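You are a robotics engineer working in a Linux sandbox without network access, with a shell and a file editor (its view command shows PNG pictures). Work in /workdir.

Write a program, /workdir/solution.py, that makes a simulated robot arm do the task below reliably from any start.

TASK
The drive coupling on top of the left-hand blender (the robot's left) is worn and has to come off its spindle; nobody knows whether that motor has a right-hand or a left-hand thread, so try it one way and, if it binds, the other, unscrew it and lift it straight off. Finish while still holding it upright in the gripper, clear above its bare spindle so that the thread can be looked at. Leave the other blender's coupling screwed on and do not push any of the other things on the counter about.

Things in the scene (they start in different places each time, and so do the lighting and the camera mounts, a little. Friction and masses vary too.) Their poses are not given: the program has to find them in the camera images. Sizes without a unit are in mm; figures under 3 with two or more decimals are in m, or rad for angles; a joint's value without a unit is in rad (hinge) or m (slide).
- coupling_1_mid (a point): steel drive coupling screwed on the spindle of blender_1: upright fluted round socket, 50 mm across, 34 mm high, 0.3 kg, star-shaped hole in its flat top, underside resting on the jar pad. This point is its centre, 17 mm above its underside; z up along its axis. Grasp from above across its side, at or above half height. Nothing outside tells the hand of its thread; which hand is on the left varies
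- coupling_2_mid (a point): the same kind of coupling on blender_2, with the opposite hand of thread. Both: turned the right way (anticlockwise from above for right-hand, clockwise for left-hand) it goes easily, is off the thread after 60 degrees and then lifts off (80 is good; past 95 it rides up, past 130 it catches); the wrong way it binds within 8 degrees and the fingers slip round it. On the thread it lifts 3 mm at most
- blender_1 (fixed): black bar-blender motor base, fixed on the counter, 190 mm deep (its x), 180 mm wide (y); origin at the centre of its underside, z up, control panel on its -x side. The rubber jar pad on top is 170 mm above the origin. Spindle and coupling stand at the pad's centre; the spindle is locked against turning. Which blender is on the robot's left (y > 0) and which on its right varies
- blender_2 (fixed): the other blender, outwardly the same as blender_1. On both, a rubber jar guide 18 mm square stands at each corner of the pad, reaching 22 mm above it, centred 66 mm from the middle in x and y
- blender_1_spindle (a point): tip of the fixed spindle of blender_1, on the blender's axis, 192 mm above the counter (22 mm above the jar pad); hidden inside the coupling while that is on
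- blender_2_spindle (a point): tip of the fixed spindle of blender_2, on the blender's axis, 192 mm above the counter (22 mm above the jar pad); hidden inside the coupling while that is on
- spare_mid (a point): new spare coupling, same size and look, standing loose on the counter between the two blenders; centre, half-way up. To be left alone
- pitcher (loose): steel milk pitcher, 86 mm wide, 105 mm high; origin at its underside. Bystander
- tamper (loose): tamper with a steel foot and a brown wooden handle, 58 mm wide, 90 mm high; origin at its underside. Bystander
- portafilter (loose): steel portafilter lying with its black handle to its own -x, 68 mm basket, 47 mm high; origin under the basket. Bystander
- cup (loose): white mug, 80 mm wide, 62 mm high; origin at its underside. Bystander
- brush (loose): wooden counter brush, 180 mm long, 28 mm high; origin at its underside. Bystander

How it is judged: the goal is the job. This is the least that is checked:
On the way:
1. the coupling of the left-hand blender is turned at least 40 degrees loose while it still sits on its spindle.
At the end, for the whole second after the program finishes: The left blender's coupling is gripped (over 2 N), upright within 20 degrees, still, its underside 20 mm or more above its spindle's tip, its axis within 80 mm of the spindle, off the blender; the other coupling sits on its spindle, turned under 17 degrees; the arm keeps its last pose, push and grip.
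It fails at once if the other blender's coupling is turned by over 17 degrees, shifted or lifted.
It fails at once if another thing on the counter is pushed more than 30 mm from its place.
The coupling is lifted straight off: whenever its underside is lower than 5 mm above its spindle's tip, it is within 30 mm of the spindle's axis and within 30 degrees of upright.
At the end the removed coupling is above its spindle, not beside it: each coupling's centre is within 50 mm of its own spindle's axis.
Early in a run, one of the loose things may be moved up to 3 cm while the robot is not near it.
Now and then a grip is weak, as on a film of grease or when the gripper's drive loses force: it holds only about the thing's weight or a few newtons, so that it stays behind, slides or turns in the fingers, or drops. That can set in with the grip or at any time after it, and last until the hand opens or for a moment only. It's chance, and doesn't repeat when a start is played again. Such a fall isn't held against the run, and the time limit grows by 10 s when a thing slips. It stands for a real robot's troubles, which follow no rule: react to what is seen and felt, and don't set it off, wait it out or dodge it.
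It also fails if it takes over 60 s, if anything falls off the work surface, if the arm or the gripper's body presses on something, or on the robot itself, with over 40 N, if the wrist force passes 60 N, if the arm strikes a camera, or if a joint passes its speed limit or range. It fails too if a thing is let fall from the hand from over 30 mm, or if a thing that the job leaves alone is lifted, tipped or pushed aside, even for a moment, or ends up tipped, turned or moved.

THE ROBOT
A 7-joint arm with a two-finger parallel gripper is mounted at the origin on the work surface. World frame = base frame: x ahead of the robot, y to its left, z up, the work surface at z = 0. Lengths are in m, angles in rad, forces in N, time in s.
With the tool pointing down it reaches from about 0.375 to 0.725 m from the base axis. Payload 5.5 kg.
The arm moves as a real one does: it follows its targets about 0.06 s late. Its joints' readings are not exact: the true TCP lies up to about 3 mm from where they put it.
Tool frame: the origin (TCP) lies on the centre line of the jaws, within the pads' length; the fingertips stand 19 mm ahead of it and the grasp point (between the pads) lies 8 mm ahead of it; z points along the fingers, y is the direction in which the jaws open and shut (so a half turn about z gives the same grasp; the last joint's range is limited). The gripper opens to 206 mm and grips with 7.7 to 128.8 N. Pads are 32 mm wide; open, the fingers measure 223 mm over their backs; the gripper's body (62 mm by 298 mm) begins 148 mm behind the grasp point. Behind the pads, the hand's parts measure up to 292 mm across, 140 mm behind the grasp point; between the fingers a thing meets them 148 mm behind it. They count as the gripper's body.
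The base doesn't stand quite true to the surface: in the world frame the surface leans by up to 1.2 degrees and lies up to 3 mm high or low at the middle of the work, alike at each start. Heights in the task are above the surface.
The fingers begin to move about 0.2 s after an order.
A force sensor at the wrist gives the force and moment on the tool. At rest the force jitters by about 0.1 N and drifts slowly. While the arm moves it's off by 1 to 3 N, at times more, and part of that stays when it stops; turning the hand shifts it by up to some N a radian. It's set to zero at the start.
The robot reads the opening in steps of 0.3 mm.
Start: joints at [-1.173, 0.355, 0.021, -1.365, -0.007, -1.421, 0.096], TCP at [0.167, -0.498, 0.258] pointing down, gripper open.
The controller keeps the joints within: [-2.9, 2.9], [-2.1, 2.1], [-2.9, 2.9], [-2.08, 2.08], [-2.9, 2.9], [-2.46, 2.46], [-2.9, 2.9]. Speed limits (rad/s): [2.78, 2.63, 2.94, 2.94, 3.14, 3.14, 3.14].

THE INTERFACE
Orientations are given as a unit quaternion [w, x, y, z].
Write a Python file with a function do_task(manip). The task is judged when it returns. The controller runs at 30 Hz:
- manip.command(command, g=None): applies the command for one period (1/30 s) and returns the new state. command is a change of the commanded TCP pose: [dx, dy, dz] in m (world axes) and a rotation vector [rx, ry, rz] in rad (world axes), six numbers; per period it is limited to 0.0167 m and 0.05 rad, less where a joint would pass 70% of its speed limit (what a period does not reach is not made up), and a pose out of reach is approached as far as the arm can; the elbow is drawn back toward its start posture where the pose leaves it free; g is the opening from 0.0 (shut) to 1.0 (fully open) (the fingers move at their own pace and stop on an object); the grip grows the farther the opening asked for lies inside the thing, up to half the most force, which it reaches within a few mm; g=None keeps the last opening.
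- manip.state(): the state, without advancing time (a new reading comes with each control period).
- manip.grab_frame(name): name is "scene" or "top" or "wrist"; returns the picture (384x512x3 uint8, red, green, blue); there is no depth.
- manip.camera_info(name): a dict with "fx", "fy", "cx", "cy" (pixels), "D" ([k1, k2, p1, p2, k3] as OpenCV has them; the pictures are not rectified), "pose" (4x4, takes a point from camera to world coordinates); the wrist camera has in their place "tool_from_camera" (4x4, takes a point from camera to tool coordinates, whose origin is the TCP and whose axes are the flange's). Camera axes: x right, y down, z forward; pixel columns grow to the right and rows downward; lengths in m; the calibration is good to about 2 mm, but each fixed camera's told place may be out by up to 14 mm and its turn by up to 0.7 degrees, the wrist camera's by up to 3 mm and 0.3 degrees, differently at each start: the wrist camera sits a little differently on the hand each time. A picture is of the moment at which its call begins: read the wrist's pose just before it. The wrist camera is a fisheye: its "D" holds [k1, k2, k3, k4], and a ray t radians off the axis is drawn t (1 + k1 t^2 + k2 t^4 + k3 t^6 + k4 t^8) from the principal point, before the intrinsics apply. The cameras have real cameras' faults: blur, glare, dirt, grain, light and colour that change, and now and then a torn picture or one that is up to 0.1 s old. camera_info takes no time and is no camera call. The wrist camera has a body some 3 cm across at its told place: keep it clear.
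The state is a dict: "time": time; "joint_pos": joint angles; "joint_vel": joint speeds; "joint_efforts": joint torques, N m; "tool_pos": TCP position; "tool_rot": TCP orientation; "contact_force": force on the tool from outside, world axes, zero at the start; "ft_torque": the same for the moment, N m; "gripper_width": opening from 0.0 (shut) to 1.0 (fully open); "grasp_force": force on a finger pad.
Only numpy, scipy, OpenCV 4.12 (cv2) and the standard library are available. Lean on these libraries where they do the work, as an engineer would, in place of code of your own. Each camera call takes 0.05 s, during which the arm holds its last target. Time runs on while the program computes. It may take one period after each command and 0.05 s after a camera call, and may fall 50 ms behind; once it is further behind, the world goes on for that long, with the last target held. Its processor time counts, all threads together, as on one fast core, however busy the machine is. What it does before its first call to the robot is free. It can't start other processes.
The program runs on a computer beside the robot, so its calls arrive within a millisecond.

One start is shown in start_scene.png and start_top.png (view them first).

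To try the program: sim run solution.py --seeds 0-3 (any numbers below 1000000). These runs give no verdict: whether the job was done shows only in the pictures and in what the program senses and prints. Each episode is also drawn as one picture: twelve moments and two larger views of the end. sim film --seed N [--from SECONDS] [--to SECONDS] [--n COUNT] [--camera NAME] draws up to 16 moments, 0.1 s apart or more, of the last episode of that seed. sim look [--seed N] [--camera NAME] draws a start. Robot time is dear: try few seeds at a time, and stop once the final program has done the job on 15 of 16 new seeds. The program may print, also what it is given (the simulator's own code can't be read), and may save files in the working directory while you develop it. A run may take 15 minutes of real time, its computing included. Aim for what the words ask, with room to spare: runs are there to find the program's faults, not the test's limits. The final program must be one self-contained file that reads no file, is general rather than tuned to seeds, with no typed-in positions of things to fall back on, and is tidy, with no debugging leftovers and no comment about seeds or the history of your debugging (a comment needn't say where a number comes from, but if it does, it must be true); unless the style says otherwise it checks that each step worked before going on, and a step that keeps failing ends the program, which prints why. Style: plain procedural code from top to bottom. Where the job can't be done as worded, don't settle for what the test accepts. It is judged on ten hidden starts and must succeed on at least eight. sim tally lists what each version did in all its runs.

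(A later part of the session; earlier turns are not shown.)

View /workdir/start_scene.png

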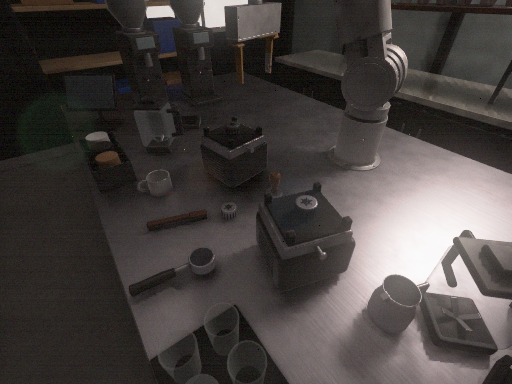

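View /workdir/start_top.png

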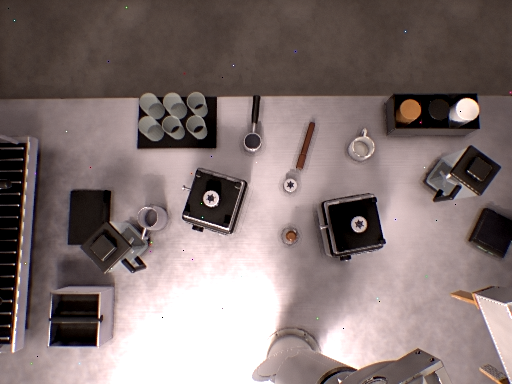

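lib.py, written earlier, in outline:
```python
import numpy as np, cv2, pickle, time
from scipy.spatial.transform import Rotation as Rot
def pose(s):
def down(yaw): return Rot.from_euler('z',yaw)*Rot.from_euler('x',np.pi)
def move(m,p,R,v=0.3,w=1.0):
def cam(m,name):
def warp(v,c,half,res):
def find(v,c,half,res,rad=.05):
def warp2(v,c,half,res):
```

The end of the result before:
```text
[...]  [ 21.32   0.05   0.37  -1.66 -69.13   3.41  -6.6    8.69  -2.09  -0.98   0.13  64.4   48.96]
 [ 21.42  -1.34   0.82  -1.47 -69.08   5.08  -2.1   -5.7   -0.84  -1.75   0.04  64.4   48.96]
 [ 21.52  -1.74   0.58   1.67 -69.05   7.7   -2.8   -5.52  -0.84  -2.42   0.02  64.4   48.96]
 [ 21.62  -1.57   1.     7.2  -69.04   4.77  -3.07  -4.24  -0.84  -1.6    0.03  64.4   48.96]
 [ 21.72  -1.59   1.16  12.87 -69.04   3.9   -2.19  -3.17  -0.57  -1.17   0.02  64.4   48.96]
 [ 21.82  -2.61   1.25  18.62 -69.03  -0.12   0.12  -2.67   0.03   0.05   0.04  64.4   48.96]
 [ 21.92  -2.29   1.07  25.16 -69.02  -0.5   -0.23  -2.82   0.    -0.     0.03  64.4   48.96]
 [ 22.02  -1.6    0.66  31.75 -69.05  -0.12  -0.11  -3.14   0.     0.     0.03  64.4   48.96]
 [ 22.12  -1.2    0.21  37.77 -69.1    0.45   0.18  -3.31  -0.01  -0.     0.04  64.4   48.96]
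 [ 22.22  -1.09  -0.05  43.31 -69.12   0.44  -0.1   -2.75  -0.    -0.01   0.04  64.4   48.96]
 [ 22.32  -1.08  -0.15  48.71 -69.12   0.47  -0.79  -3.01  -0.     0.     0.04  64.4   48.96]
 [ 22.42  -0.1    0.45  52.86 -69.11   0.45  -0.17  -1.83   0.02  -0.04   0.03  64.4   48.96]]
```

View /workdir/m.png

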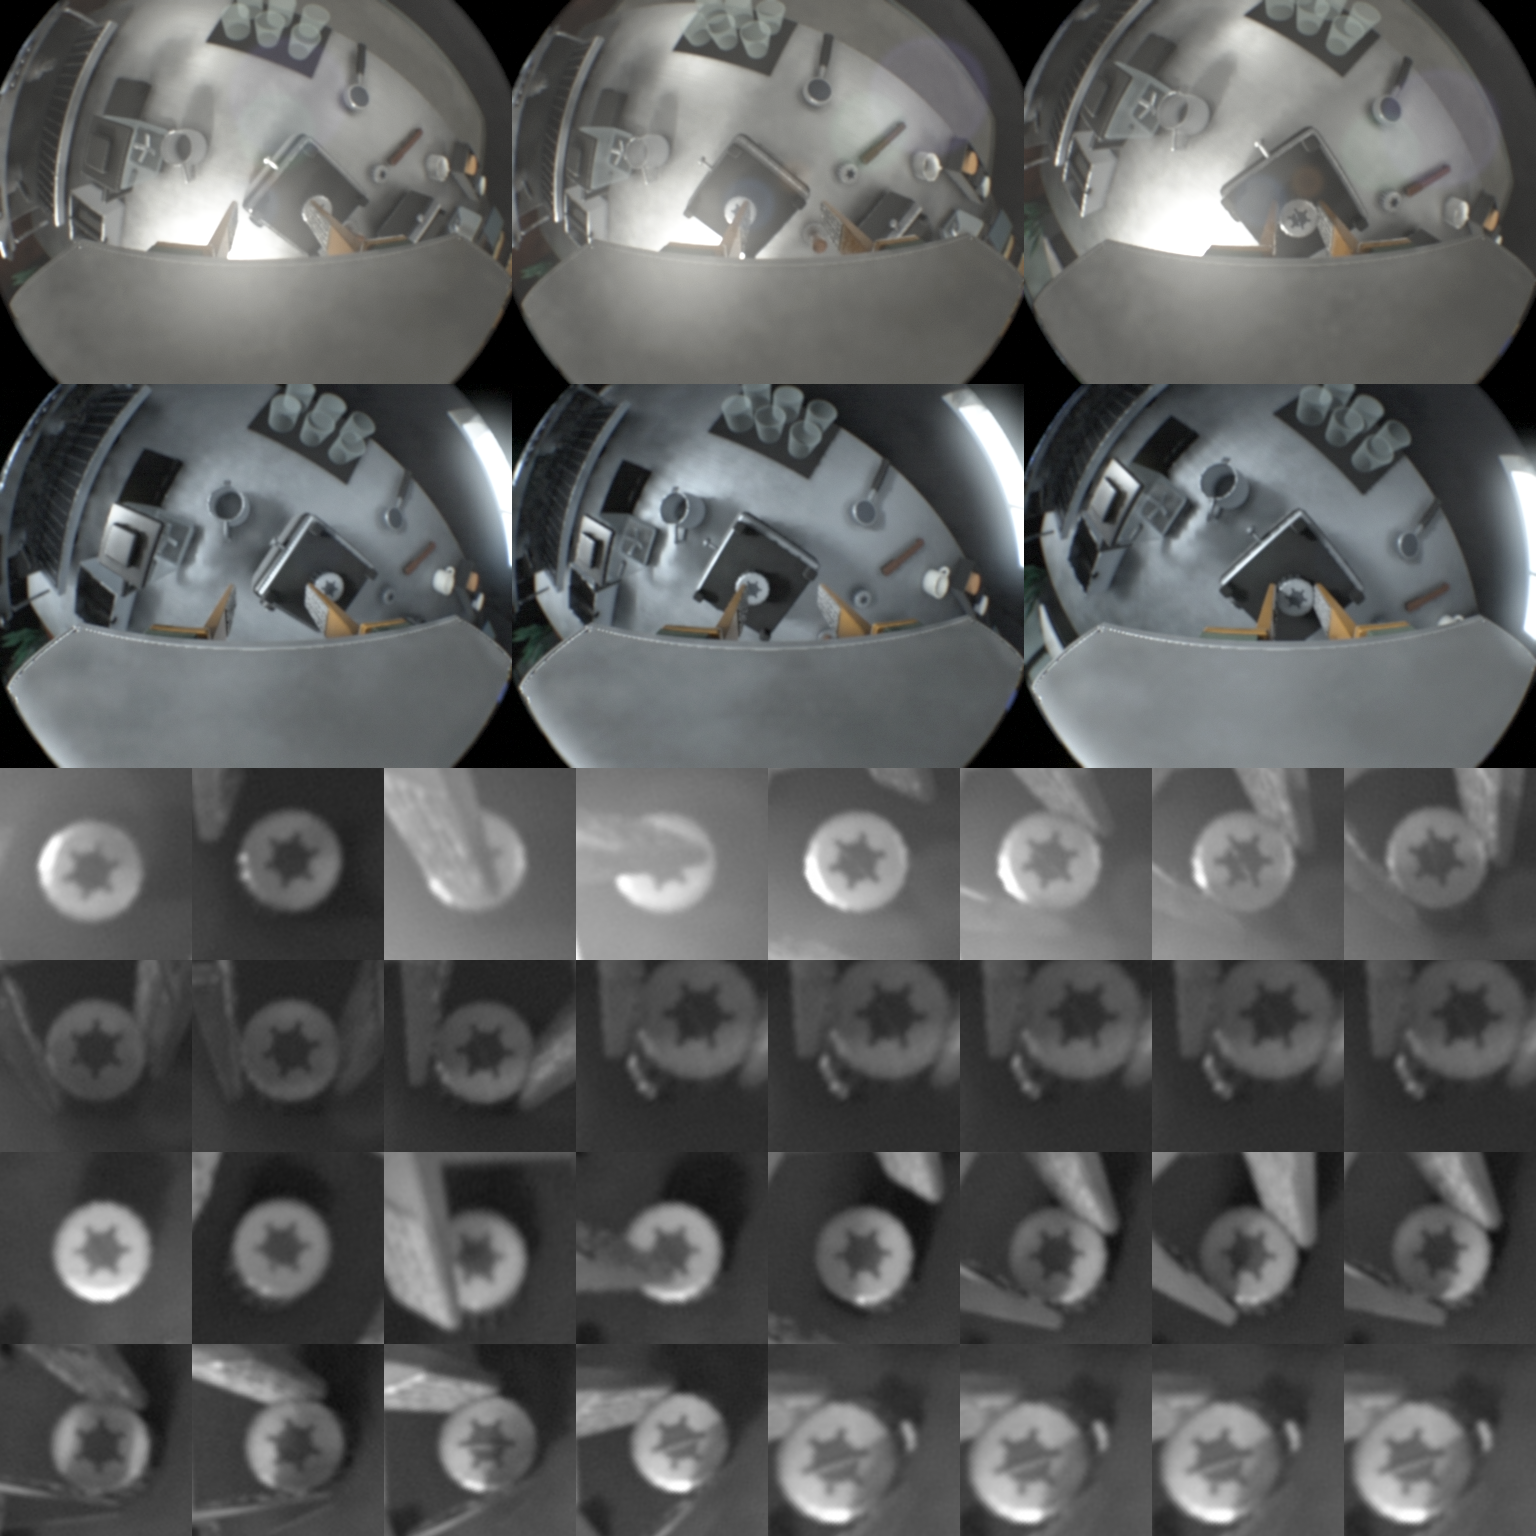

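```bash
cd /workdir; cat > t2.py <<'E'
from lib import *
import glob
def band(g): return cv2.GaussianBlur(g,(0,0),1.5)-cv2.GaussianBlur(g,(0,0),6)
res=.0005; n=42
def bank(ri,ro,pw):
    a=np.arange(-n,n+1)*res; X,Y=np.meshgrid(a,a); r=np.hypot(X,Y); th=np.arctan2(Y,X)
    W=((r>.006)&(r<.019)).astype(np.float32); B=[]
    for an in np.radians(np.arange(0,60,2.5)):
        e=ri+(ro-ri)*(1-np.abs(np.sin(3*(th-an))))**pw
        t=band(cv2.GaussianBlur((r>e).astype(np.float32),(0,0),1.5)); t=(t-t[W>0].mean())*W; B.append(t/np.linalg.norm(t))
    return W,B
def star2(v,c,WB,search=.012):
    W,B=WB; half=n+int(search/res); g=band(np.log(np.maximum(warp2(v,c,half,res),0)+20))
    en=cv2.matchTemplate(g*g,W,cv2.TM_CCORR)-cv2.matchTemplate(g,W,cv2.TM_CCORR)**2/W.sum()
    S=np.array([cv2.matchTemplate(g,t,cv2.TM_CCORR) for t in B])/np.sqrt(np.maximum(en,1e-4))
    k,j,i=np.unravel_index(S.argmax(),S.shape)
    return np.array([i+n-half,j+n-half])*res*1e3,k*2.5,S.max(),S[(k+12)%24,j,i]
D=[]
for f in sorted(glob.glob('d/[gw]_*')):
    o=pickle.load(open(f,'rb')); c=o[0].copy(); c[2]=.204
    if 'w_' in f: c=star(o[1][0],c,.035)[0]
    for i,v in enumerate(o[1]):
        if 'w_' in f and i%4: continue
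        D.append((v,c+[0,0,.054*('g_' in f and i==len(o[1])-1)]))
for ri in (.009,.010,.011):
  for ro in (.016,.018,.020):
    for pw in (1,1.5):
        WB=bank(ri,ro,pw); print(ri,ro,pw,np.median([star2(v,c,WB)[2] for v,c in D]).round(3))
WB=bank(.01,.018,1)
for v,c in D:
    t=time.time(); print(star2(v,c,WB,.025),round(time.time()-t,3))
E
python3 t2.py
```

```text
0.009 0.016 1 0.84
0.009 0.016 1.5 0.865
0.009 0.018 1 0.761
0.009 0.018 1.5 0.819
0.009 0.02 1 0.655
0.009 0.02 1.5 0.743
0.01 0.016 1 0.782
0.01 0.016 1.5 0.832
0.01 0.018 1 0.684
0.01 0.018 1.5 0.777
0.01 0.02 1 0.578
0.01 0.02 1.5 0.691
0.011 0.016 1 0.643
0.011 0.016 1.5 0.698
0.011 0.018 1 0.554
0.011 0.018 1.5 0.651
0.011 0.02 1 0.445
0.011 0.02 1.5 0.561
(array([-2.,  3.]), np.float64(45.0), np.float32(0.6808974), np.float32(-0.30447635)) 0.009
(array([ 1. , -2.5]), np.float64(45.0), np.float32(0.6758648), np.float32(-0.23291093)) 0.009
(array([15., 25.]), np.float64(57.5), np.float32(0.34501117), np.float32(-0.24900006)) 0.009
(array([-2.5, -1. ]), np.float64(50.0), np.float32(0.5120797), np.float32(-0.19603291)) 0.009
(array([-3.5, -1.5]), np.float64(45.0), np.float32(0.7334387), np.float32(-0.32020986)) 0.009
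(array([-3., -2.]), np.float64(45.0), np.float32(0.7276434), np.float32(-0.33521008)) 0.009
(array([-2. , -1.5]), np.float64(0.0), np.float32(0.6982349), np.float32(-0.3695052)) 0.009
(array([-1.5, -3. ]), np.float64(15.0), np.float32(0.73747355), np.float32(-0.3243815)) 0.009
(array([ 0., -3.]), np.float64(32.5), np.float32(0.7223663), np.float32(-0.29271758)) 0.009
(array([ 1., -3.]), np.float64(47.5), np.float32(0.73588204), np.float32(-0.2977237)) 0.009
(array([ 2. , -2.5]), np.float64(5.0), np.float32(0.7000895), np.float32(-0.23089449)) 0.009
(array([ 3., -2.]), np.float64(5.0), np.float32(0.7277986), np.float32(-0.24835746)) 0.009
(array([0.5, 3. ]), np.float64(57.5), np.float32(0.72468036), np.float32(-0.2467366)) 0.009
(array([-0.5, -4. ]), np.float64(57.5), np.float32(0.6942492), np.float32(-0.19407974)) 0.009
(array([-2., -1.]), np.float64(55.0), np.float32(0.56964153), np.float32(-0.19285817)) 0.009
(array([-3.5,  1.5]), np.float64(55.0), np.float32(0.613834), np.float32(-0.21560794)) 0.009
(array([-3.5,  0. ]), np.float64(57.5), np.float32(0.7395562), np.float32(-0.2716413)) 0.009
(array([-3. ,  0.5]), np.float64(57.5), np.float32(0.6832466), np.float32(-0.2444446)) 0.008
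(array([-2.5, -0.5]), np.float64(5.0), np.float32(0.7179874), np.float32(-0.29549107)) 0.009
(array([-3., -1.]), np.float64(50.0), np.float32(0.6842327), np.float32(-0.23068315)) 0.009
(array([-2.,  1.]), np.float64(32.5), np.float32(0.70161337), np.float32(-0.24835461)) 0.009
(array([-1. ,  1.5]), np.float64(15.0), np.float32(0.6601174), np.float32(-0.21630168)) 0.009
(array([-0.5,  2. ]), np.float64(57.5), np.float32(0.68201315), np.float32(-0.2383308)) 0.009
(array([-0.5,  2.5]), np.float64(42.5), np.float32(0.7087892), np.float32(-0.3009815)) 0.009
(array([-1. ,  3.5]), np.float64(42.5), np.float32(0.71969223), np.float32(-0.31503704)) 0.008
(array([-0.5, -0.5]), np.float64(42.5), np.float32(0.5109613), np.float32(-0.17152515)) 0.009
(array([-1.5,  0.5]), np.float64(42.5), np.float32(0.5059491), np.float32(-0.19339691)) 0.009
(array([ 2.5, -1.5]), np.float64(40.0), np.float32(0.6826525), np.float32(-0.24470301)) 0.009
(array([-0.5,  4. ]), np.float64(40.0), np.float32(0.66993946), np.float32(-0.26253802)) 0.009
(array([ 0. , -0.5]), np.float64(55.0), np.float32(0.417663), np.float32(-0.1501935)) 0.009
(array([-1. ,  0.5]), np.float64(55.0), np.float32(0.6021424), np.float32(-0.19894576)) 0.009
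(array([2.5, 0. ]), np.float64(55.0), np.float32(0.70833033), np.float32(-0.2151322)) 0.009
(array([-1. ,  3.5]), np.float64(55.0), np.float32(0.65802646), np.float32(-0.2547899)) 0.009
```

```bash
cd /workdir; sed -i 's/for ri in (.009,.010,.011)/for ri in (.007,.008,.009)/; s/for ro in (.016,.018,.020)/for ro in (.014,.015,.016,.017)/; s/for pw in (1,1.5)/for pw in (1,1.5,2)/; s/WB=bank(.01,.018,1)/WB=bank(.008,.016,1.5)/' t2.py; python3 t2.py | sed 's/np.float[0-9]*//g'
```

```text
0.007 0.014 1 0.709
0.007 0.014 1.5 0.633
0.007 0.014 2 0.577
0.007 0.015 1 0.755
0.007 0.015 1.5 0.683
0.007 0.015 2 0.624
0.007 0.016 1 0.764
0.007 0.016 1.5 0.71
0.007 0.016 2 0.662
0.007 0.017 1 0.757
0.007 0.017 1.5 0.716
0.007 0.017 2 0.679
0.008 0.014 1 0.813
0.008 0.014 1.5 0.758
0.008 0.014 2 0.725
0.008 0.015 1 0.827
0.008 0.015 1.5 0.799
0.008 0.015 2 0.763
0.008 0.016 1 0.828
0.008 0.016 1.5 0.812
0.008 0.016 2 0.789
0.008 0.017 1 0.804
0.008 0.017 1.5 0.808
0.008 0.017 2 0.795
0.009 0.014 1 0.835
0.009 0.014 1.5 0.838
0.009 0.014 2 0.82
0.009 0.015 1 0.851
0.009 0.015 1.5 0.862
0.009 0.015 2 0.86
0.009 0.016 1 0.84
0.009 0.016 1.5 0.865
0.009 0.016 2 0.869
0.009 0.017 1 0.807
0.009 0.017 1.5 0.854
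0.009 0.017 2 0.858
(array([-2. ,  3.5]), (45.0), (0.7883882), (-0.22112757)) 0.009
(array([ 1., -2.]), (45.0), (0.82024074), (-0.19116232)) 0.009
(array([-2.5, -3.5]), (50.0), (0.3148012), (-0.21153028)) 0.009
(array([-2.5,  0. ]), (50.0), (0.4497558), (-0.19064923)) 0.009
(array([-3. , -1.5]), (45.0), (0.8331), (-0.25444418)) 0.009
(array([-3., -2.]), (45.0), (0.81204337), (-0.24725635)) 0.009
(array([-2. , -1.5]), (0.0), (0.81150424), (-0.2574464)) 0.009
(array([-1.5, -3.5]), (15.0), (0.83847386), (-0.23806496)) 0.009
(array([ 0., -3.]), (32.5), (0.8316595), (-0.19948848)) 0.01
(array([ 1., -3.]), (47.5), (0.84505755), (-0.227552)) 0.009
(array([ 2. , -2.5]), (2.5), (0.8259878), (-0.17338683)) 0.009
(array([ 3., -2.]), (2.5), (0.8288326), (-0.18438764)) 0.009
(array([1., 3.]), (57.5), (0.8154889), (-0.2141485)) 0.009
(array([-0.5, -4. ]), (57.5), (0.7744782), (-0.15172608)) 0.009
(array([-2.5, -1. ]), (57.5), (0.69198364), (-0.16966228)) 0.009
(array([-3.5,  1. ]), (55.0), (0.6407682), (-0.18728125)) 0.009
(array([-3.5,  0. ]), (57.5), (0.8282366), (-0.22769219)) 0.009
(array([-3. ,  0.5]), (57.5), (0.80763644), (-0.17851403)) 0.009
(array([-2.5, -0.5]), (5.0), (0.80240756), (-0.2410988)) 0.009
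(array([-3., -1.]), (50.0), (0.7913841), (-0.17928147)) 0.009
(array([-2.,  1.]), (32.5), (0.7735364), (-0.2040577)) 0.009
(array([-1.,  2.]), (15.0), (0.7843997), (-0.17014803)) 0.009
(array([-0.5,  2. ]), (0.0), (0.80407864), (-0.19915105)) 0.009
(array([-0.5,  2.5]), (42.5), (0.8067862), (-0.22211264)) 0.009
(array([-1. ,  3.5]), (42.5), (0.8051631), (-0.22619049)) 0.009
(array([-0.5,  0. ]), (40.0), (0.80509114), (-0.13376495)) 0.009
(array([-1.5,  0.5]), (40.0), (0.8301781), (-0.16467766)) 0.009
(array([ 2.5, -1.5]), (40.0), (0.84827), (-0.20337954)) 0.009
(array([0., 4.]), (40.0), (0.85296124), (-0.20752625)) 0.008
(array([0., 0.]), (55.0), (0.7921471), (-0.11996379)) 0.009
(array([-1. ,  0.5]), (55.0), (0.82844365), (-0.15850547)) 0.009
(array([2.5, 0. ]), (55.0), (0.8289744), (-0.19327068)) 0.009
(array([-1.,  4.]), (55.0), (0.83674955), (-0.19259584)) 0.009
```

```bash
cd /workdir; cat > solution.py <<'E'
"""Unscrew the left-hand blender's coupling and hold it up above its spindle.

The top camera finds the coupling and the wrist camera measures where it is. Its
star-shaped hole then shows how far it has really turned and whether it has slipped
in the fingers; the wrist torque tells when the thread binds.

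Units are m, rad, N and s. The tool always points straight down.
"""
import cv2
import numpy as np
from scipy.spatial.transform import Rotation

RATE = 30
DEG = np.pi / 180
UP = np.array([0.0, 0.0, 1.0])

# The coupling and the gripper
TOP_HEIGHT = 0.204            # the coupling's top face above the counter
DIAMETER = 0.050
STAR_PITCH = 60 * DEG         # the star hole has six points
FULL_OPENING = 0.206
READY_OPENING = 0.090
GRIP_OPENING = 0.038
TCP_BELOW_TOP = 0.003         # puts the grasp point 6 mm above the coupling's half height

# Motions
SURVEY_HEIGHT = 0.085         # TCP above the coupling's top
HOVER_HEIGHT = 0.045
LIFT = 0.060                  # leaves the underside 38 mm above the spindle's tip
TURN_STEP = 16 * DEG          # well under half the star's pitch, so turns can be counted
UNSCREW = 80 * DEG
UNSCREW_MOST = 90 * DEG
ATTEMPTS = 5

# Limits on what is felt and seen
BIND_TORQUE = 0.7
PUSH_LIMIT = 10.0
PULL_LIMIT = 20.0
FIRM_GRIP = 25.0
SLIP_ANGLE = 6 * DEG
SLIP_SHIFT = 0.0018
FORCE_DEADBAND = 2.5
YIELD_GAIN = 2e-5             # m per N and period

# The star's templates
STAR_PIXEL = 0.0005
STAR_HALF = 42
STAR_ANGLES = np.arange(0, 60, 2) * DEG


# ---------------------------------------------------------------- vision

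def tool_pose(state):
    """The 4x4 world-from-tool transform."""
    pose = np.eye(4)
    pose[:3, :3] = Rotation.from_quat(np.roll(state["tool_rot"], -1)).as_matrix()
    pose[:3, 3] = state["tool_pos"]
    return pose


def tool_yaw(pose):
    return np.arctan2(pose[1, 0], pose[0, 0])


def wrap(angle, period):
    return (angle + period / 2) % period - period / 2


def plane_view(image, info, camera_pose, centre, half, pixel):
    """Grey picture of the level plane round centre: columns are world x, rows world y."""
    to_camera = np.linalg.inv(camera_pose)
    corner = to_camera @ np.append(centre - [half * pixel, half * pixel, 0], 1)
    to_ray = np.column_stack([to_camera[:3, 0] * pixel, to_camera[:3, 1] * pixel, corner[:3]])
    intrinsics = np.array([[info["fx"], 0, info["cx"]], [0, info["fy"], info["cy"]], [0, 0, 1]])
    lens = cv2.fisheye if "tool_from_camera" in info else cv2
    maps = lens.initUndistortRectifyMap(intrinsics, np.asarray(info["D"], float), np.eye(3),
                                        np.linalg.inv(to_ray), (2 * half + 1,) * 2, cv2.CV_32FC1)
    grey = cv2.cvtColor(image, cv2.COLOR_RGB2GRAY)
    return cv2.remap(grey, *maps, cv2.INTER_CUBIC).astype(np.float32)


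def polar_grid(half, pixel):
    x, y = np.meshgrid(*[np.arange(-half, half + 1) * pixel] * 2)
    return np.hypot(x, y), np.arctan2(y, x)


def band_pass(image):
    """Take out grain and smooth shading."""
    return cv2.GaussianBlur(image, (0, 0), 1.5) - cv2.GaussianBlur(image, (0, 0), 6)


def star_templates():
    """A window that leaves out the glinting middle and rim, and the star at each angle."""
    radius, bearing = polar_grid(STAR_HALF, STAR_PIXEL)
    window = ((radius > 0.006) & (radius < 0.019)).astype(np.float32)
    templates = []
    for angle in STAR_ANGLES:
        outline = 0.009 + 0.007 * (1 - np.abs(np.sin(3 * (bearing - angle)))) ** 2
        star = band_pass(cv2.GaussianBlur((radius > outline).astype(np.float32), (0, 0), 1.5))
        star = (star - star[window > 0].mean()) * window
        templates.append(star / np.linalg.norm(star))
    return window, templates


STAR_WINDOW, STAR_TEMPLATES = star_templates()


def match_star(image, info, camera_pose, near, search):
    """The best star on the level plane through near: its point, angle and correlation."""
    reach = round(search / STAR_PIXEL)
    view = plane_view(image, info, camera_pose, near, STAR_HALF + reach, STAR_PIXEL)
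    view = band_pass(np.log(view + 20))
    energy = (cv2.matchTemplate(view ** 2, STAR_WINDOW, cv2.TM_CCORR)
              - cv2.matchTemplate(view, STAR_WINDOW, cv2.TM_CCORR) ** 2 / STAR_WINDOW.sum())
    scores = np.array([cv2.matchTemplate(view, star, cv2.TM_CCORR) for star in STAR_TEMPLATES])
    scores /= np.sqrt(np.maximum(energy, 1e-3))
    best, row, column = np.unravel_index(scores.argmax(), scores.shape)
    point = near + np.array([column - reach, row - reach, 0]) * STAR_PIXEL
    return point, STAR_ANGLES[best], scores.max()


def see_star(manip, near, search=0.012):
    """The star as two wrist pictures agree on it, or None. The arm must be at rest."""
    info = manip.camera_info("wrist")
    earlier = []
    for _ in range(7):
        tool = tool_pose(manip.state())
        camera = tool @ info["tool_from_camera"]
        point, angle, score = match_star(manip.grab_frame("wrist"), info, camera, near, search)
        if score < 0.55:
            continue
        for other_point, other_angle in earlier:
            change = wrap(other_angle - angle, STAR_PITCH)
            if np.linalg.norm(point - other_point) < 0.0012 and abs(change) < 3 * DEG:
                return {"point": (point + other_point) / 2, "angle": angle + change / 2,
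                        "tool": tool, "camera": camera[:3, 3]}
        earlier.append((point, angle))
    return None


def find_left_coupling(manip):
    """Rough place of the coupling's top: a bright ring on a dark pad, on the left (y > 0)."""
    pixel, half, margin = 0.002, 200, 26
    centre = np.array([0.55, (half - margin) * pixel, TOP_HEIGHT])
    radius, _ = polar_grid(margin, pixel)
    ring = np.clip((radius - 0.006) / 0.009, 0, 1) * (radius < DIAMETER / 2)
    ring = cv2.GaussianBlur(ring.astype(np.float32), (0, 0), 1)
    info = manip.camera_info("top")
    earlier = []
    for _ in range(12):
        view = plane_view(manip.grab_frame("top"), info, info["pose"], centre, half, pixel)
        _, score, _, place = cv2.minMaxLoc(cv2.matchTemplate(view, ring, cv2.TM_CCOEFF_NORMED))
        if score < 0.72:
            continue
        point = centre + np.append(np.array(place) + margin - half, 0) * pixel
        if any(np.linalg.norm(point - other) < 0.006 for other in earlier):
            return point
        earlier.append(point)
    raise RuntimeError("the top camera shows no coupling on the left-hand blender")


# ---------------------------------------------------------------- motion
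# "arm" is a dict: the robot, its commanded position and yaw, and the force sensor's offset.

def yaw_terms(yaw):
    return np.array([1, np.cos(yaw), np.sin(yaw)])


def raw_load(state):
    return np.append(state["contact_force"], state["ft_torque"][2])


def load(arm):
    """Force on the tool (x, y, z) and moment about z, less the offset for this yaw."""
    return raw_load(arm["manip"].state()) - yaw_terms(arm["yaw"]) @ arm["load_offset"]


def tick(arm, shift=(0, 0, 0), turn=0.0, give=(0, 0, 0), opening=None):
    """One control period. Along the axes flagged in give, the hand yields to force."""
    force = load(arm)[:3]
    excess = force - np.clip(force, -FORCE_DEADBAND, FORCE_DEADBAND)
    shift = shift + np.clip(YIELD_GAIN * excess, -0.0004, 0.0004) * give
    arm["pos"] = arm["pos"] + shift
    arm["yaw"] += turn
    g = None if opening is None else opening / FULL_OPENING
    return arm["manip"].command(np.append(shift, [0, 0, turn]), g)


def settle(arm, seconds=0.2, give=(0, 0, 0)):
    for _ in range(round(seconds * RATE)):
        tick(arm, give=give)


def ease(seconds):
    """Each period's share of a motion that starts and stops smoothly."""
    periods = max(6, int(np.ceil(seconds * RATE)))
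    return np.diff(-np.cos(np.linspace(0, np.pi, periods + 1))) / 2


def move(arm, target, yaw):
    """Move through free space, on an arc round the base, and check the arrival."""
    def cylindrical(p):
        return np.array([np.hypot(p[0], p[1]), np.arctan2(p[1], p[0]), p[2]])

    for _ in range(3):
        place, turn = cylindrical(arm["pos"]), yaw - arm["yaw"]
        change = cylindrical(target) - place
        length = np.linalg.norm(change * [1, place[0], 1])
        for share in ease(max(length / 0.28, 1.6 * np.sqrt(length), abs(turn) / 0.9)):
            place = place + share * change
            point = np.array([place[0] * np.cos(place[1]), place[0] * np.sin(place[1]), place[2]])
            tick(arm, point - arm["pos"], share * turn)
        settle(arm, 0.3)
        pose = tool_pose(arm["manip"].state())
        if np.linalg.norm(pose[:3, 3] - target) < 0.005 and abs(tool_yaw(pose) - yaw) < 2 * DEG:
            return
        arm["pos"], arm["yaw"] = pose[:3, 3], tool_yaw(pose)
    raise RuntimeError(f"the arm does not get to {np.round(target, 3)}")


def set_fingers(arm, opening, give=(0, 0, 0)):
    """Order an opening and wait until the fingers are there or press firmly."""
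    closing = opening < DIAMETER
    for _ in range(RATE):
        state = tick(arm, give=give, opening=opening)
        if abs(state["gripper_width"] * FULL_OPENING - opening) < 0.003:
            return
        if closing and state["grasp_force"] > FIRM_GRIP:
            return
    if not closing:
        raise RuntimeError("the fingers do not open")


def gripping(arm):
    """Whether the fingers press firmly on something as wide as the coupling."""
    state = arm["manip"].state()
    width = state["gripper_width"] * FULL_OPENING
    return state["grasp_force"] > FIRM_GRIP and abs(width - DIAMETER) < 0.004


def lower(arm, height, give=(0, 0, 0)):
    """Go straight down to a TCP height; False if something is met on the way."""
    drop = arm["pos"][2] - height
    for share in ease(abs(drop) / 0.05):
        tick(arm, -share * drop * UP, give=give)
        if load(arm)[2] > PUSH_LIMIT:
            return False
    return True


# ---------------------------------------------------------------- the steps of the job

def survey(arm, rough, yaw):
    """Measure the centre of the coupling's top from four wrist views.

    Two views side by side give its height, two from opposite sides cancel the error of
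    the camera's mount. The same stops calibrate the force sensor's offset against yaw.
    Returns the centre and the last sighting.
    """
    sideways = np.array([-np.sin(yaw), np.cos(yaw), 0])
    views = [(0, -90 * DEG), (-0.065, 0), (0.065, 0), (0, 90 * DEG)]
    near, rows, points, terms, loads = rough, [], [], [], []
    for aside, turn in views:
        for higher in (0, 0.025, 0.05):
            move(arm, near + aside * sideways + (SURVEY_HEIGHT + higher) * UP, yaw + turn)
            star = see_star(arm["manip"], near, 0.02 if points else 0.045)
            if star:
                break
        else:
            raise RuntimeError("the wrist camera does not find the coupling's star hole")
        near = star["point"]
        ray = near - star["camera"]
        # Unknowns: the centre's x and y, its height above the plane, the mount's error.
        rows.append(np.column_stack([np.eye(2), -ray[:2] / ray[2], star["tool"][:2, :2]]))
        points.append(near[:2])
        terms.append(yaw_terms(arm["yaw"]))
        loads.append(np.mean([raw_load(tick(arm)) for _ in range(3)], axis=0))
    arm["load_offset"] = np.linalg.lstsq(np.array(terms), np.array(loads), rcond=None)[0]
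    rows, points = np.vstack(rows), np.concatenate(points)
    fit = np.linalg.lstsq(rows, points, rcond=None)[0]
    if np.abs(rows @ fit - points).max() > 0.003 or abs(fit[2]) > 0.03:
        raise RuntimeError("the wrist views do not fit a coupling on top of a blender")
    return np.array([fit[0], fit[1], rough[2] + fit[2]]), star


def count_turn(thread, star, expected=0.0):
    """Add the star's turn since its last sighting to the coupling's total, and return it."""
    turn = expected + wrap(star["angle"] - thread["star_angle"] - expected, STAR_PITCH)
    thread["turned"] += turn
    thread["star_angle"] = star["angle"]
    return turn


def see_held_star(arm):
    """Let the arm come to rest, and look for the star between the fingers."""
    settle(arm, 0.17, give=(1, 1, 0))
    return see_star(arm["manip"], arm["manip"].state()["tool_pos"] + TCP_BELOW_TOP * UP)


def grasp(arm, top, yaw):
    """Grip the coupling from above. Returns what went wrong, or None."""
    tick(arm, opening=READY_OPENING)
    move(arm, top + HOVER_HEIGHT * UP, yaw)
    set_fingers(arm, READY_OPENING)
    if not lower(arm, top[2] - TCP_BELOW_TOP):
        return "the fingers met something on the way down"
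    settle(arm)
    set_fingers(arm, GRIP_OPENING, give=(1, 1, 1))
    settle(arm, 0.2, give=(1, 1, 1))
    return None if gripping(arm) else "the fingers have no firm grip on the coupling"


def twist(arm, angle):
    """Turn the hand, yielding to the spindle; False if the thread binds."""
    for share in ease(abs(angle) / 0.6):
        tick(arm, turn=share * angle, give=(1, 1, 1))
        if -np.sign(angle) * load(arm)[3] > BIND_TORQUE:
            return False
    return True


def unscrew(arm, thread):
    """Turn until the star has come round far enough. Returns what went wrong, or None."""
    star = see_held_star(arm)
    if not star:
        return "the coupling cannot be seen between the fingers"
    count_turn(thread, star)
    while (to_go := thread["goal"] - thread["way"] * thread["turned"]) > 4 * DEG:
        before = tool_yaw(star["tool"])
        free = twist(arm, thread["way"] * min(to_go, TURN_STEP))
        star = see_held_star(arm)
        if not star:
            return "the coupling cannot be seen between the fingers"
        hand_turn = wrap(tool_yaw(star["tool"]) - before, 2 * np.pi)
        slip = hand_turn - count_turn(thread, star, hand_turn / 2)
        if not free:
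            thread["binds"] += 1
            if thread["binds"] > 2:
                raise RuntimeError("the coupling binds both ways")
            if thread["way"] * thread["turned"] > 20 * DEG:
                return "the coupling jammed part of the way off"
            print("The thread binds this way; turning the other way.")
            thread["way"] *= -1
        elif abs(slip) > min(SLIP_ANGLE, 0.7 * abs(hand_turn)) or not gripping(arm):
            return "the grip slipped while turning"
    return None


def place_in_hand(star):
    return star["tool"][:3, :2].T @ (star["point"] - star["tool"][:3, 3])


def lift(arm, thread, top):
    """Lift straight up and check that the coupling came along. Returns what went wrong, or None."""
    before = see_held_star(arm)
    if not before:
        return "the coupling cannot be seen between the fingers"
    rise = top[2] - TCP_BELOW_TOP + LIFT - arm["pos"][2]
    for share in ease(rise / 0.04):
        tick(arm, share * rise * UP, give=(1, 1, 0))
        if load(arm)[2] < -PULL_LIMIT:
            thread["goal"] = UNSCREW_MOST
            return "the coupling is still caught on its spindle"
        if not gripping(arm):
            return "the grip gave way while lifting"
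    settle(arm)
    after = see_held_star(arm)
    if not after or not gripping(arm):
        return "the coupling is no longer held"
    if np.linalg.norm(place_in_hand(after) - place_in_hand(before)) > SLIP_SHIFT:
        return "the coupling slid in the fingers"
    return None


def let_go(arm, top):
    """Set the coupling back on its spindle if it is in the hand, open, and rise clear."""
    if abs(arm["manip"].state()["gripper_width"] * FULL_OPENING - DIAMETER) < 0.006:
        lower(arm, top[2] - TCP_BELOW_TOP, give=(1, 1, 0))
        settle(arm, give=(1, 1, 1))
    set_fingers(arm, READY_OPENING)
    move(arm, np.append(arm["pos"][:2], top[2] + HOVER_HEIGHT), arm["yaw"])


def remove_coupling(manip):
    start = tool_pose(manip.state())
    arm = {"manip": manip, "pos": start[:3, 3], "yaw": tool_yaw(start),
           "load_offset": np.zeros((3, 4))}

    rough = find_left_coupling(manip)
    yaw = np.arctan2(rough[1], rough[0])    # leaves the last joint room to turn either way
    move(arm, np.append(arm["pos"][:2], TOP_HEIGHT + SURVEY_HEIGHT), arm["yaw"])
    top, star = survey(arm, rough, yaw)
    print(f"The left coupling's top is at {np.round(top, 4)}.")

    thread = {"way": 1, "turned": 0.0, "goal": UNSCREW, "star_angle": star["angle"], "binds": 0}
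    for _ in range(ATTEMPTS):
        trouble = grasp(arm, top, yaw) or unscrew(arm, thread) or lift(arm, thread, top)
        if not trouble:
            hand = "right" if thread["way"] > 0 else "left"
            print(f"Done: {hand}-hand thread, unscrewed {abs(thread['turned']) / DEG:.0f} degrees "
                  "and held above its spindle.")
            return
        print(f"Letting go: {trouble}.")
        let_go(arm, top)
    raise RuntimeError(f"{ATTEMPTS} attempts failed; in the last, {trouble}")


def do_task(manip):
    try:
        remove_coupling(manip)
    except RuntimeError as reason:
        print(f"Stopped: {reason}.")
E
cat > dbg_tail.py <<'E'

import pickle as _pk, time as _t
_LOG=[];_IM=[];_M=[]
_tick=tick
def tick(arm,*a,**k):
    s=_tick(arm,*a,**k); _LOG.append(np.r_[s['time'],s['tool_pos']*1e3,arm['pos']*1e3,arm['yaw']/DEG,load(arm),s['grasp_force'],s['gripper_width']*206]); return s
_ms=match_star
def match_star(image,info,cp,near,search):
    r=_ms(image,info,cp,near,search); _IM.append((_M[0].state()['time'],image,info,cp,near,r)); return r
_ss=see_held_star
def see_held_star(arm):
    s=_ss(arm); print('  t%.1f'%arm['manip'].state()['time'], None if not s else ((place_in_hand(s)*1e3).round(1),round(s['angle']/DEG),round(tool_yaw(s['tool'])/DEG,1)),load(arm).round(1),'sc%.2f'%_IM[-1][-1][2]); return s
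_do=do_task
def do_task(manip):
    _M.append(manip); _do(manip)
    print('  minscore %.2f frames %d'%(min(i[-1][2] for i in _IM),len(_IM)),'end',_LOG[-1].round(1).tolist())
    _pk.dump((np.array(_LOG),_IM),open('d/r_%d.pkl'%(_t.time()*1000),'wb'))
E
cat solution.py dbg_tail.py > dbg.py; sim run dbg.py --seeds 0-3
```

```text
seed 0: ran (21.27 s)
  peaks (forces smoothed over 0.04 s; joint_speed as a share of its limit): {'wrist_N': 13.82, 'joint_speed': 0.47}
  printed:
    The left coupling's top is at [0.5242 0.1992 0.208 ].
      t14.0 (array([-1.7,  0.4]), 40, np.float64(20.7)) [  1.6   0.7 -13.5   0. ] sc0.92
      t14.8 (array([-1.7,  0.6]), 56, np.float64(36.7)) [ 0.1  0.1 -3.1  0. ] sc0.95
      t15.5 (array([-1.9,  0.8]), 14, np.float64(52.8)) [ 0.2 -0.3 -3.2  0. ] sc0.93
      t16.2 (array([-1.6,  0.6]), 28, np.float64(68.7)) [-2.1  5.3 -3.8 -0. ] sc0.93
      t17.0 (array([-1.5,  0.2]), 44, np.float64(84.7)) [-3.4  8.9 -4.3 -0. ] sc0.93
      t17.7 (array([-1.7,  0.6]), 2, np.float64(100.7)) [-3.6  7.9 -3.8 -0. ] sc0.92
      t18.0 (array([-2.1,  0.5]), 1, np.float64(100.7)) [-1.6  1.8 -3.   0. ] sc0.92
      t20.0 (array([-2.2,  0.5]), 2, np.float64(100.7)) [ 0.2 -0.2 -2.7 -0. ] sc0.93
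    Done: right-hand thread, unscrewed 81 degrees and held above its spindle.
      minscore 0.87 frames 24 end [19.9, 523.8, 200.1, 266.4, 523.7, 200.5, 265.0, 100.7, -0.1, -0.4, -3.2, 0.0, 64.4, 49.5]
seed 1: ran (22.63 s)
  peaks (forces smoothed over 0.04 s; joint_speed as a share of its limit): {'wrist_N': 25.06, 'joint_speed': 0.47}
  printed:
    The left coupling's top is at [0.5117 0.2671 0.2081].
      t14.3 (array([-1.7, -2.1]), 58, np.float64(29.7)) [  2.2   0.2 -14.8  -0. ] sc0.86
      t14.8 (array([-1.4, -2.3]), 2, np.float64(37.4)) [-1.7  6.8 -7.9 -2.2] sc0.87
    The thread binds this way; turning the other way.
      t15.6 (array([-1.3, -2.1]), 48, np.float64(21.7)) [-1.4  1.3 -2.6  0. ] sc0.85
      t16.3 (array([-1.3, -2.1]), 32, np.float64(5.6)) [-5.  -7.8  4.6  0.1] sc0.86
      t17.0 (array([-0.6, -1.8]), 18, np.float64(-10.3)) [ 5.2 -9.8  9.3  0.1] sc0.85
      t17.8 (array([-0.5, -1.5]), 2, np.float64(-26.3)) [ 3.4 -6.4 -0.6 -0. ] sc0.85
      t18.5 (array([-0.6, -1.6]), 46, np.float64(-42.3)) [ 2.9 -5.7  3.3  0. ] sc0.89
      t19.1 (array([-0.5, -1.8]), 36, np.float64(-52.3)) [ 4.2 -3.2 -2.3 -0. ] sc0.89
      t19.3 (array([-1., -2.]), 36, np.float64(-52.2)) [-3.1 -3.9 12.1 -0. ] sc0.90
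      t21.3 (array([-0.9, -2.1]), 36, np.float64(-52.3)) [ 0.1  0.1 -2.9  0. ] sc0.90
    Done: left-hand thread, unscrewed 80 degrees and held above its spindle.
      minscore 0.81 frames 28 end [21.2, 512.6, 267.2, 266.8, 511.3, 266.8, 265.1, -52.3, 0.0, 0.1, -3.1, 0.0, 64.4, 49.5]
seed 2: ran (21.33 s)
  peaks (forces smoothed over 0.04 s; joint_speed as a share of its limit): {'wrist_N': 12.99, 'joint_speed': 0.47}
  printed:
    The left coupling's top is at [0.4867 0.2018 0.208 ].
      t14.1 (array([-2.3,  0.6]), 44, np.float64(22.5)) [  2.1   0.8 -12.3   0. ] sc0.88
      t14.8 (array([-2.1,  0.9]), 0, np.float64(38.5)) [-0.2  0.1 -2.5 -0. ] sc0.84
      t15.6 (array([-2.2,  0.3]), 16, np.float64(54.5)) [-0.1  0.7 -1.9 -0. ] sc0.91
      t16.3 (array([-2.1,  0.2]), 32, np.float64(70.5)) [-1.7  4.2 -2.4 -0. ] sc0.91
      t17.0 (array([-1.8,  0.1]), 48, np.float64(86.5)) [-4.1  8.2 -4.   0. ] sc0.90
      t17.8 (array([-1.9,  0.5]), 4, np.float64(102.5)) [-2.7  4.7 -3.2 -0. ] sc0.90
      t18.0 (array([-2.4,  0.5]), 4, np.float64(102.5)) [-0.3  6.5 -1.7 -0. ] sc0.90
      t20.0 (array([-2.2,  0.4]), 4, np.float64(102.5)) [-0.1 -0.  -1.9 -0. ] sc0.91
    Done: right-hand thread, unscrewed 80 degrees and held above its spindle.
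      minscore 0.81 frames 24 end [19.9, 486.2, 202.9, 266.3, 486.2, 203.3, 265.0, 102.5, -0.1, -0.1, -2.4, -0.0, 64.4, 49.5]
seed 3: ran (22.27 s)
  peaks (forces smoothed over 0.04 s; joint_speed as a share of its limit): {'wrist_N': 18.49, 'joint_speed': 0.48}
  printed:
    The left coupling's top is at [0.469  0.1956 0.2101].
      t14.1 (array([ 0.2, -0.5]), 46, np.float64(22.0)) [ 0.7  0.4 -8.5 -0. ] sc0.92
      t14.6 (array([ 0.3, -0.4]), 54, np.float64(29.6)) [ 2.   8.3 -8.5 -2. ] sc0.93
    The thread binds this way; turning the other way.
      t15.3 (array([ 0. , -0.3]), 38, np.float64(14.1)) [-2.9 -3.8  6.6  0. ] sc0.92
      t16.0 (array([ 0.5, -0.4]), 22, np.float64(-2.1)) [-0.1 -6.3  6.6  0. ] sc0.92
      t16.8 (array([ 0.5, -0.2]), 6, np.float64(-18.0)) [  0.8 -10.1  -0.3   0. ] sc0.92
      t17.5 (array([ 0.7, -0.3]), 50, np.float64(-34.0)) [ 1.7 -9.2 -1.1  0. ] sc0.91
      t18.2 (array([ 0.7, -0.3]), 34, np.float64(-50.0)) [ 2.7 -6.6 14.2  0.1] sc0.92
      t18.7 (array([ 0.4, -0.4]), 26, np.float64(-58.0)) [-0.2  0.4 -2.8 -0. ] sc0.92
      t19.0 (array([ 0. , -0.3]), 26, np.float64(-57.9)) [-0.2 -0.3 -2.6 -0. ] sc0.92
      t21.0 (array([ 0.3, -0.3]), 26, np.float64(-58.0)) [-0.2  0.3 -2.7 -0. ] sc0.93
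    Done: left-hand thread, unscrewed 80 degrees and held above its spindle.
      minscore 0.85 frames 28 end [20.9, 470.2, 195.8, 268.5, 469.0, 195.5, 267.1, -58.0, -0.2, 0.0, -2.6, 0.0, 64.4, 49.5]
seed 0 drawn, picture: /workdir/pics/film_10_0.png
seed 1 drawn, picture: /workdir/pics/film_10_1.png
seed 2 drawn, picture: /workdir/pics/film_10_2.png
seed 3 drawn, picture: /workdir/pics/film_10_3.png
4 run
```

View /workdir/pics/film_10_1.png

```bash
cd /workdir; python3 -c "
import numpy as np,pickle,glob
np.set_printoptions(linewidth=200,suppress=True,precision=1)
for f in sorted(glob.glob('d/r_*')):
  L,I=pickle.load(open(f,'rb'))
  if abs(L[-1,2]-267)<3: print(L[(L[:,0]>12)][::2])
"
```

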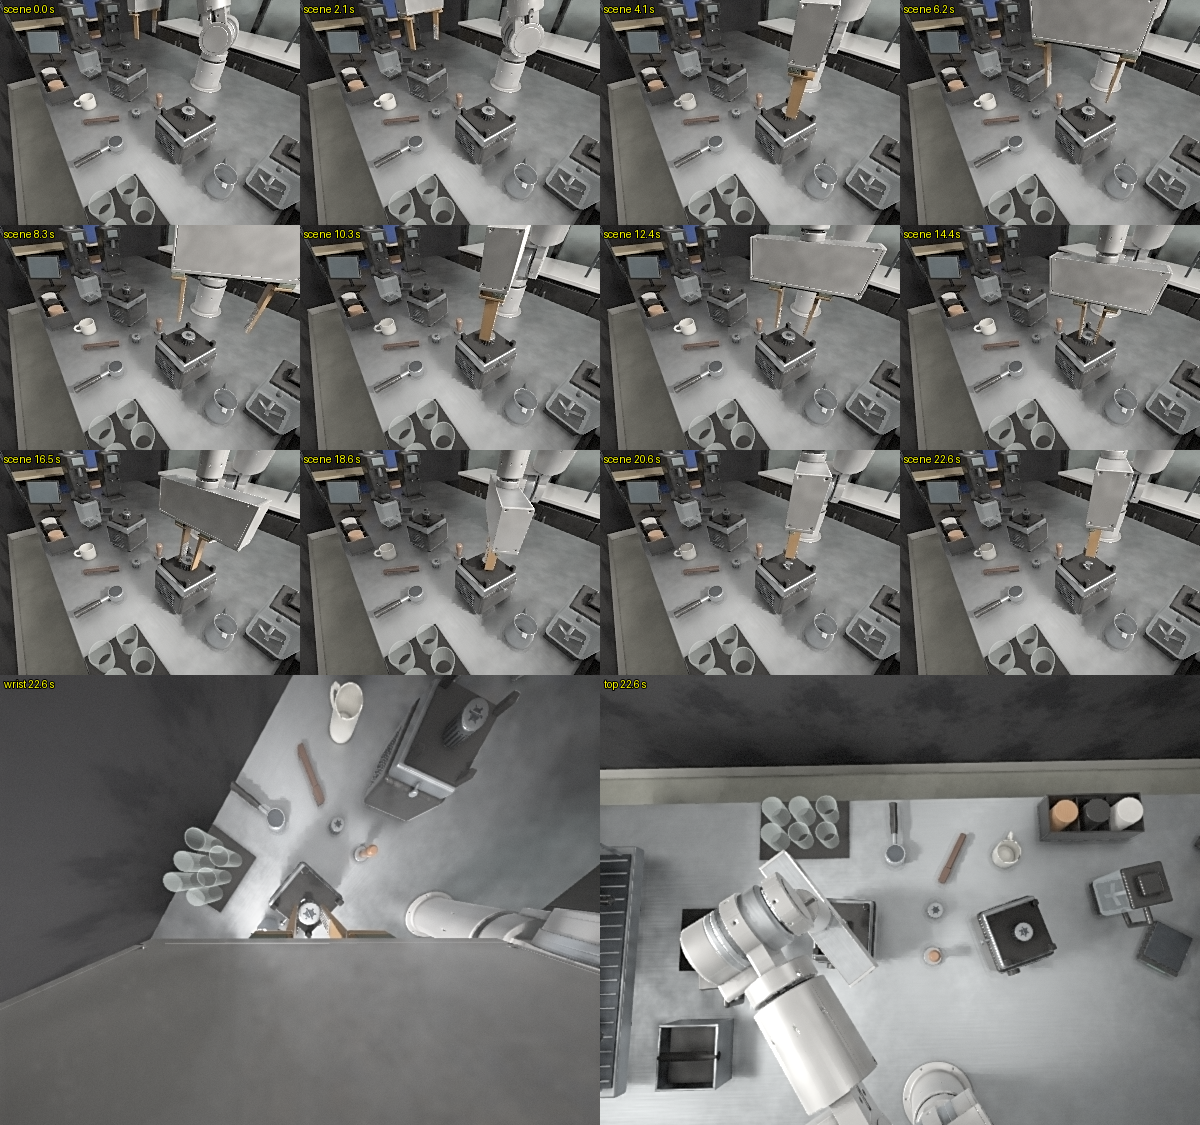

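```text
[[ 12.  512.4 267.  ...  -0.    0.   89.9]
 [ 12.1 512.4 267.  ...  -0.    0.   89.9]
 [ 12.2 512.1 267.8 ...  -0.    0.   89.9]
 ...
 [ 21.1 512.1 266.9 ...   0.   64.4  49.5]
 [ 21.1 512.3 267.  ...  -0.   64.4  49.5]
 [ 21.2 512.5 267.2 ...   0.   64.4  49.5]]
```

```bash
cd /workdir; python3 -c "
import numpy as np,pickle,glob
np.set_printoptions(linewidth=200,suppress=True,precision=1,threshold=100000)
for f in sorted(glob.glob('d/r_*')):
  L,I=pickle.load(open(f,'rb'))
  if abs(L[-1,2]-267)<3: print(L[(L[:,0]>12.3)&(L[:,0]<17.2)][::2])
"
```

```text
[[ 12.3 510.9 270.  252.6 511.7 267.1 253.   29.7   0.1   0.1   0.1   0.    0.   89.9]
 [ 12.4 511.  269.1 251.8 511.7 267.1 251.9  29.7   0.1  -0.3   0.6  -0.    0.   89.9]
 [ 12.5 511.5 268.2 250.5 511.7 267.1 249.7  29.7   0.    0.1   0.9  -0.    0.   89.9]
 [ 12.5 511.9 267.7 248.4 511.7 267.1 246.6  29.7   0.1  -0.1   0.8   0.    0.   89.9]
 [ 12.6 512.  267.2 245.5 511.7 267.1 242.6  29.7   0.1   0.2   0.9   0.    0.   89.9]
 [ 12.7 511.9 266.9 241.8 511.7 267.1 238.   29.7   0.3  -0.1   0.9   0.    0.   89.9]
 [ 12.7 511.7 266.7 237.7 511.7 267.1 233.   29.7  -0.2  -0.5   0.7  -0.    0.   89.9]
 [ 12.8 511.6 266.7 233.4 511.7 267.1 227.8  29.7   0.2  -0.1   0.1  -0.    0.   89.9]
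 [ 12.9 511.7 266.8 229.3 511.7 267.1 222.7  29.7   0.3  -0.1   0.1   0.    0.   89.9]
 [ 12.9 511.9 266.9 224.8 511.7 267.1 217.9  29.7   0.5   0.3   0.7  -0.    0.   89.9]
 [ 13.  511.9 267.  219.8 511.7 267.1 213.6  29.7   0.   -0.7   0.7  -0.    0.   89.9]
 [ 13.1 511.7 266.9 214.7 511.7 267.1 210.   29.7   0.1   0.1  -0.1  -0.    0.   89.9]
 [ 13.1 511.5 266.8 210.4 511.7 267.1 207.4  29.7   0.2   0.5   0.2  -0.    0.   89.9]
 [ 13.2 511.3 266.6 207.2 511.7 267.1 205.7  29.7  -0.1  -0.   -0.1  -0.    0.   89.9]
 [ 13.3 511.3 266.4 205.5 511.7 267.1 205.1  29.7   0.4   0.6  -0.7  -0.    0.   89.9]
 [ 13.3 511.5 266.1 205.2 511.7 267.1 205.1  29.7   0.3   0.2   0.1  -0.    0.   89.9]
 [ 13.4 511.6 266.1 205.2 511.7 267.1 205.1  29.7   0.2  -0.2   0.2   0.    0.   89.9]
 [ 13.5 511.6 266.5 205.1 511.7 267.1 205.1  29.7   0.2  -0.    0.3   0.    0.   89.9]
 [ 13.5 511.6 266.8 205.  511.7 267.1 205.1  29.7   0.    0.3   0.3   0.    0.   89.9]
 [ 13.6 511.7 267.  204.9 511.7 267.1 205.1  29.7   0.1   0.1   0.1   0.    0.   89.9]
 [ 13.7 511.8 267.  204.9 511.7 267.1 205.1  29.7   0.4   0.1   0.1  -0.    0.   89.9]
 [ 13.7 511.9 266.9 204.8 511.7 267.1 205.1  29.7   0.2   0.1   0.1  -0.    0.   81.3]
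 [ 13.8 511.8 266.7 204.6 511.7 267.1 205.1  29.7   0.3  -0.1  -0.1   0.    0.   66.3]
 [ 13.9 511.6 266.6 204.3 511.7 267.1 205.1  29.7  -0.5   2.    0.6  -0.   37.2  50. ]
 [ 13.9 511.7 266.6 204.2 511.7 267.1 205.3  29.7  -4.2  -0.4  15.3  -0.   64.4  49.5]
 [ 14.  511.7 266.6 204.3 511.6 267.1 205.8  29.7  -5.3  -2.7   4.4   0.   64.4  49.5]
 [ 14.1 511.8 266.7 204.4 511.5 267.1 205.8  29.7   0.    0.   -2.7  -0.   64.4  49.5]
 [ 14.1 511.7 266.8 204.4 511.5 267.1 205.8  29.7  -0.1   0.3  -3.2   0.   64.4  49.5]
 [ 14.2 511.6 266.8 204.7 511.5 267.1 205.8  29.7   0.2   0.3  -3.    0.   64.4  49.5]
 [ 14.4 511.4 266.7 205.1 511.5 267.1 205.6  29.9   1.9   0.7 -14.3  -0.   64.4  49.5]
 [ 14.4 511.3 266.6 205.1 511.5 267.1 205.1  31.4   0.9   1.  -11.4  -0.   64.4  49.5]
 [ 14.5 511.2 266.6 205.  511.5 267.1 204.8  34.2  -0.1   5.5  -7.9  -0.1  64.4  49.5]
 [ 14.6 511.1 267.1 204.9 511.5 267.2 204.6  37.7   0.2   1.4  -4.9  -1.1  64.4  49.5]
 [ 14.6 511.1 267.1 204.9 511.5 267.2 204.6  37.7   3.1  -0.2  -5.2  -2.3  64.4  49.5]
 [ 14.7 511.1 267.  204.9 511.5 267.2 204.6  37.7  -0.2   5.8  -8.5  -2.3  64.4  49.5]
 [ 14.9 511.1 267.  204.9 511.5 267.3 204.5  37.5  -1.9   6.8  -8.2  -2.2  64.4  49.5]
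 [ 14.9 511.1 267.  204.9 511.5 267.5 204.3  35.9  -2.    6.4  -7.9  -1.6  64.4  49.5]
 [ 15.  511.1 266.9 205.  511.5 267.7 204.   33.1  -1.7   8.8 -13.   -0.4  64.4  49.5]
 [ 15.1 511.  266.7 205.1 511.5 268.  203.5  29.7   1.9   8.  -17.6  -0.   64.4  49.5]
 [ 15.1 511.  265.9 205.1 511.5 268.2 203.   26.2   1.    6.6  -9.8  -0.   64.4  49.5]
 [ 15.2 511.2 265.4 205.1 511.5 268.3 202.7  23.4  -0.2   6.8  -8.    0.   64.4  49.5]
 [ 15.3 511.5 265.5 205.1 511.5 268.5 202.5  21.9  -2.8   6.4  -4.2   0.   64.4  49.5]
 [ 15.3 511.7 265.6 205.  511.5 268.6 202.5  21.7  -3.1   4.2  -2.7   0.   64.4  49.5]
 [ 15.4 511.7 265.6 205.  511.5 268.7 202.5  21.7  -2.    3.1  -2.5   0.   64.4  49.5]
 [ 15.5 511.7 265.7 204.9 511.5 268.7 202.5  21.7  -2.2   3.1  -1.7   0.   64.4  49.5]
 [ 15.6 512.  266.  204.2 511.4 268.7 202.6  20.9 -17.1  -8.4  26.9   0.3  64.4  49.5]
 [ 15.7 512.4 266.5 204.3 510.9 268.5 203.4  18.7  -4.8  -4.5   6.4   0.1  64.4  49.5]
 [ 15.8 512.1 267.3 204.4 510.9 268.4 203.5  15.5  -0.2   0.7  -3.7   0.   64.4  49.5]
 [ 15.8 512.  267.6 204.4 510.9 268.4 203.4  11.9  -0.2  -0.2  -2.6   0.   64.4  49.5]
 [ 15.9 512.3 267.4 204.4 510.9 268.4 203.4   8.7  -0.2  -1.   -2.3   0.   64.4  49.5]
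 [ 16.  512.7 267.1 204.3 510.9 268.4 203.4   6.5  -7.2  -2.2   4.2   0.1  64.4  49.5]
 [ 16.  512.6 267.2 204.3 510.6 268.4 203.6   5.7  -9.6  -3.6   8.5   0.2  64.4  49.5]
 [ 16.1 512.6 267.2 204.3 510.4 268.4 203.6   5.7  -6.3  -3.7   2.7   0.1  64.4  49.5]
 [ 16.2 512.6 267.2 204.3 510.3 268.3 203.6   5.7  -6.4  -3.2   2.8   0.1  64.4  49.5]
 [ 16.3 512.5 267.3 204.3 510.1 268.2 203.7   5.5  -4.9  -7.9   4.8   0.1  64.4  49.5]
 [ 16.4 512.5 267.4 204.3 510.  268.  203.8   3.9  -6.   -4.3   4.8   0.2  64.4  49.5]
 [ 16.5 512.5 267.4 204.3 509.9 268.  203.9   1.1  -6.1  -4.1   3.8   0.1  64.4  49.5]
 [ 16.5 512.1 267.5 204.4 509.8 267.9 203.9  -2.3  -0.   -0.5  -1.6   0.   64.4  49.5]
 [ 16.6 511.4 267.5 204.5 509.8 267.9 203.9  -5.8  -0.4   0.2  -3.2   0.   64.4  49.5]
 [ 16.7 511.5 267.2 204.6 509.8 267.9 203.9  -8.6  -0.2  -0.4  -2.9  -0.   64.4  49.5]
 [ 16.7 512.  266.9 204.7 509.8 267.9 203.8 -10.1   0.2   0.3  -2.9  -0.   64.4  49.5]
 [ 16.8 512.2 267.  204.6 509.8 267.9 203.8 -10.3   0.4  -0.4  -2.9  -0.   64.4  49.5]
 [ 16.9 512.2 267.  204.6 509.8 267.9 203.8 -10.3  -0.2   0.3  -3.2   0.   64.4  49.5]
 [ 16.9 512.1 267.3 204.6 509.8 267.9 203.8 -10.3   0.5  -0.7  -2.7   0.   64.4  49.5]
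 [ 17.1 511.  268.7 204.3 509.9 267.6 204.1 -11.1   4.1  -7.1   8.5   0.2  64.4  49.5]
 [ 17.2 510.9 268.6 204.3 509.9 267.5 204.3 -13.3   3.6  -4.1   7.9   0.2  64.4  49.5]]
```

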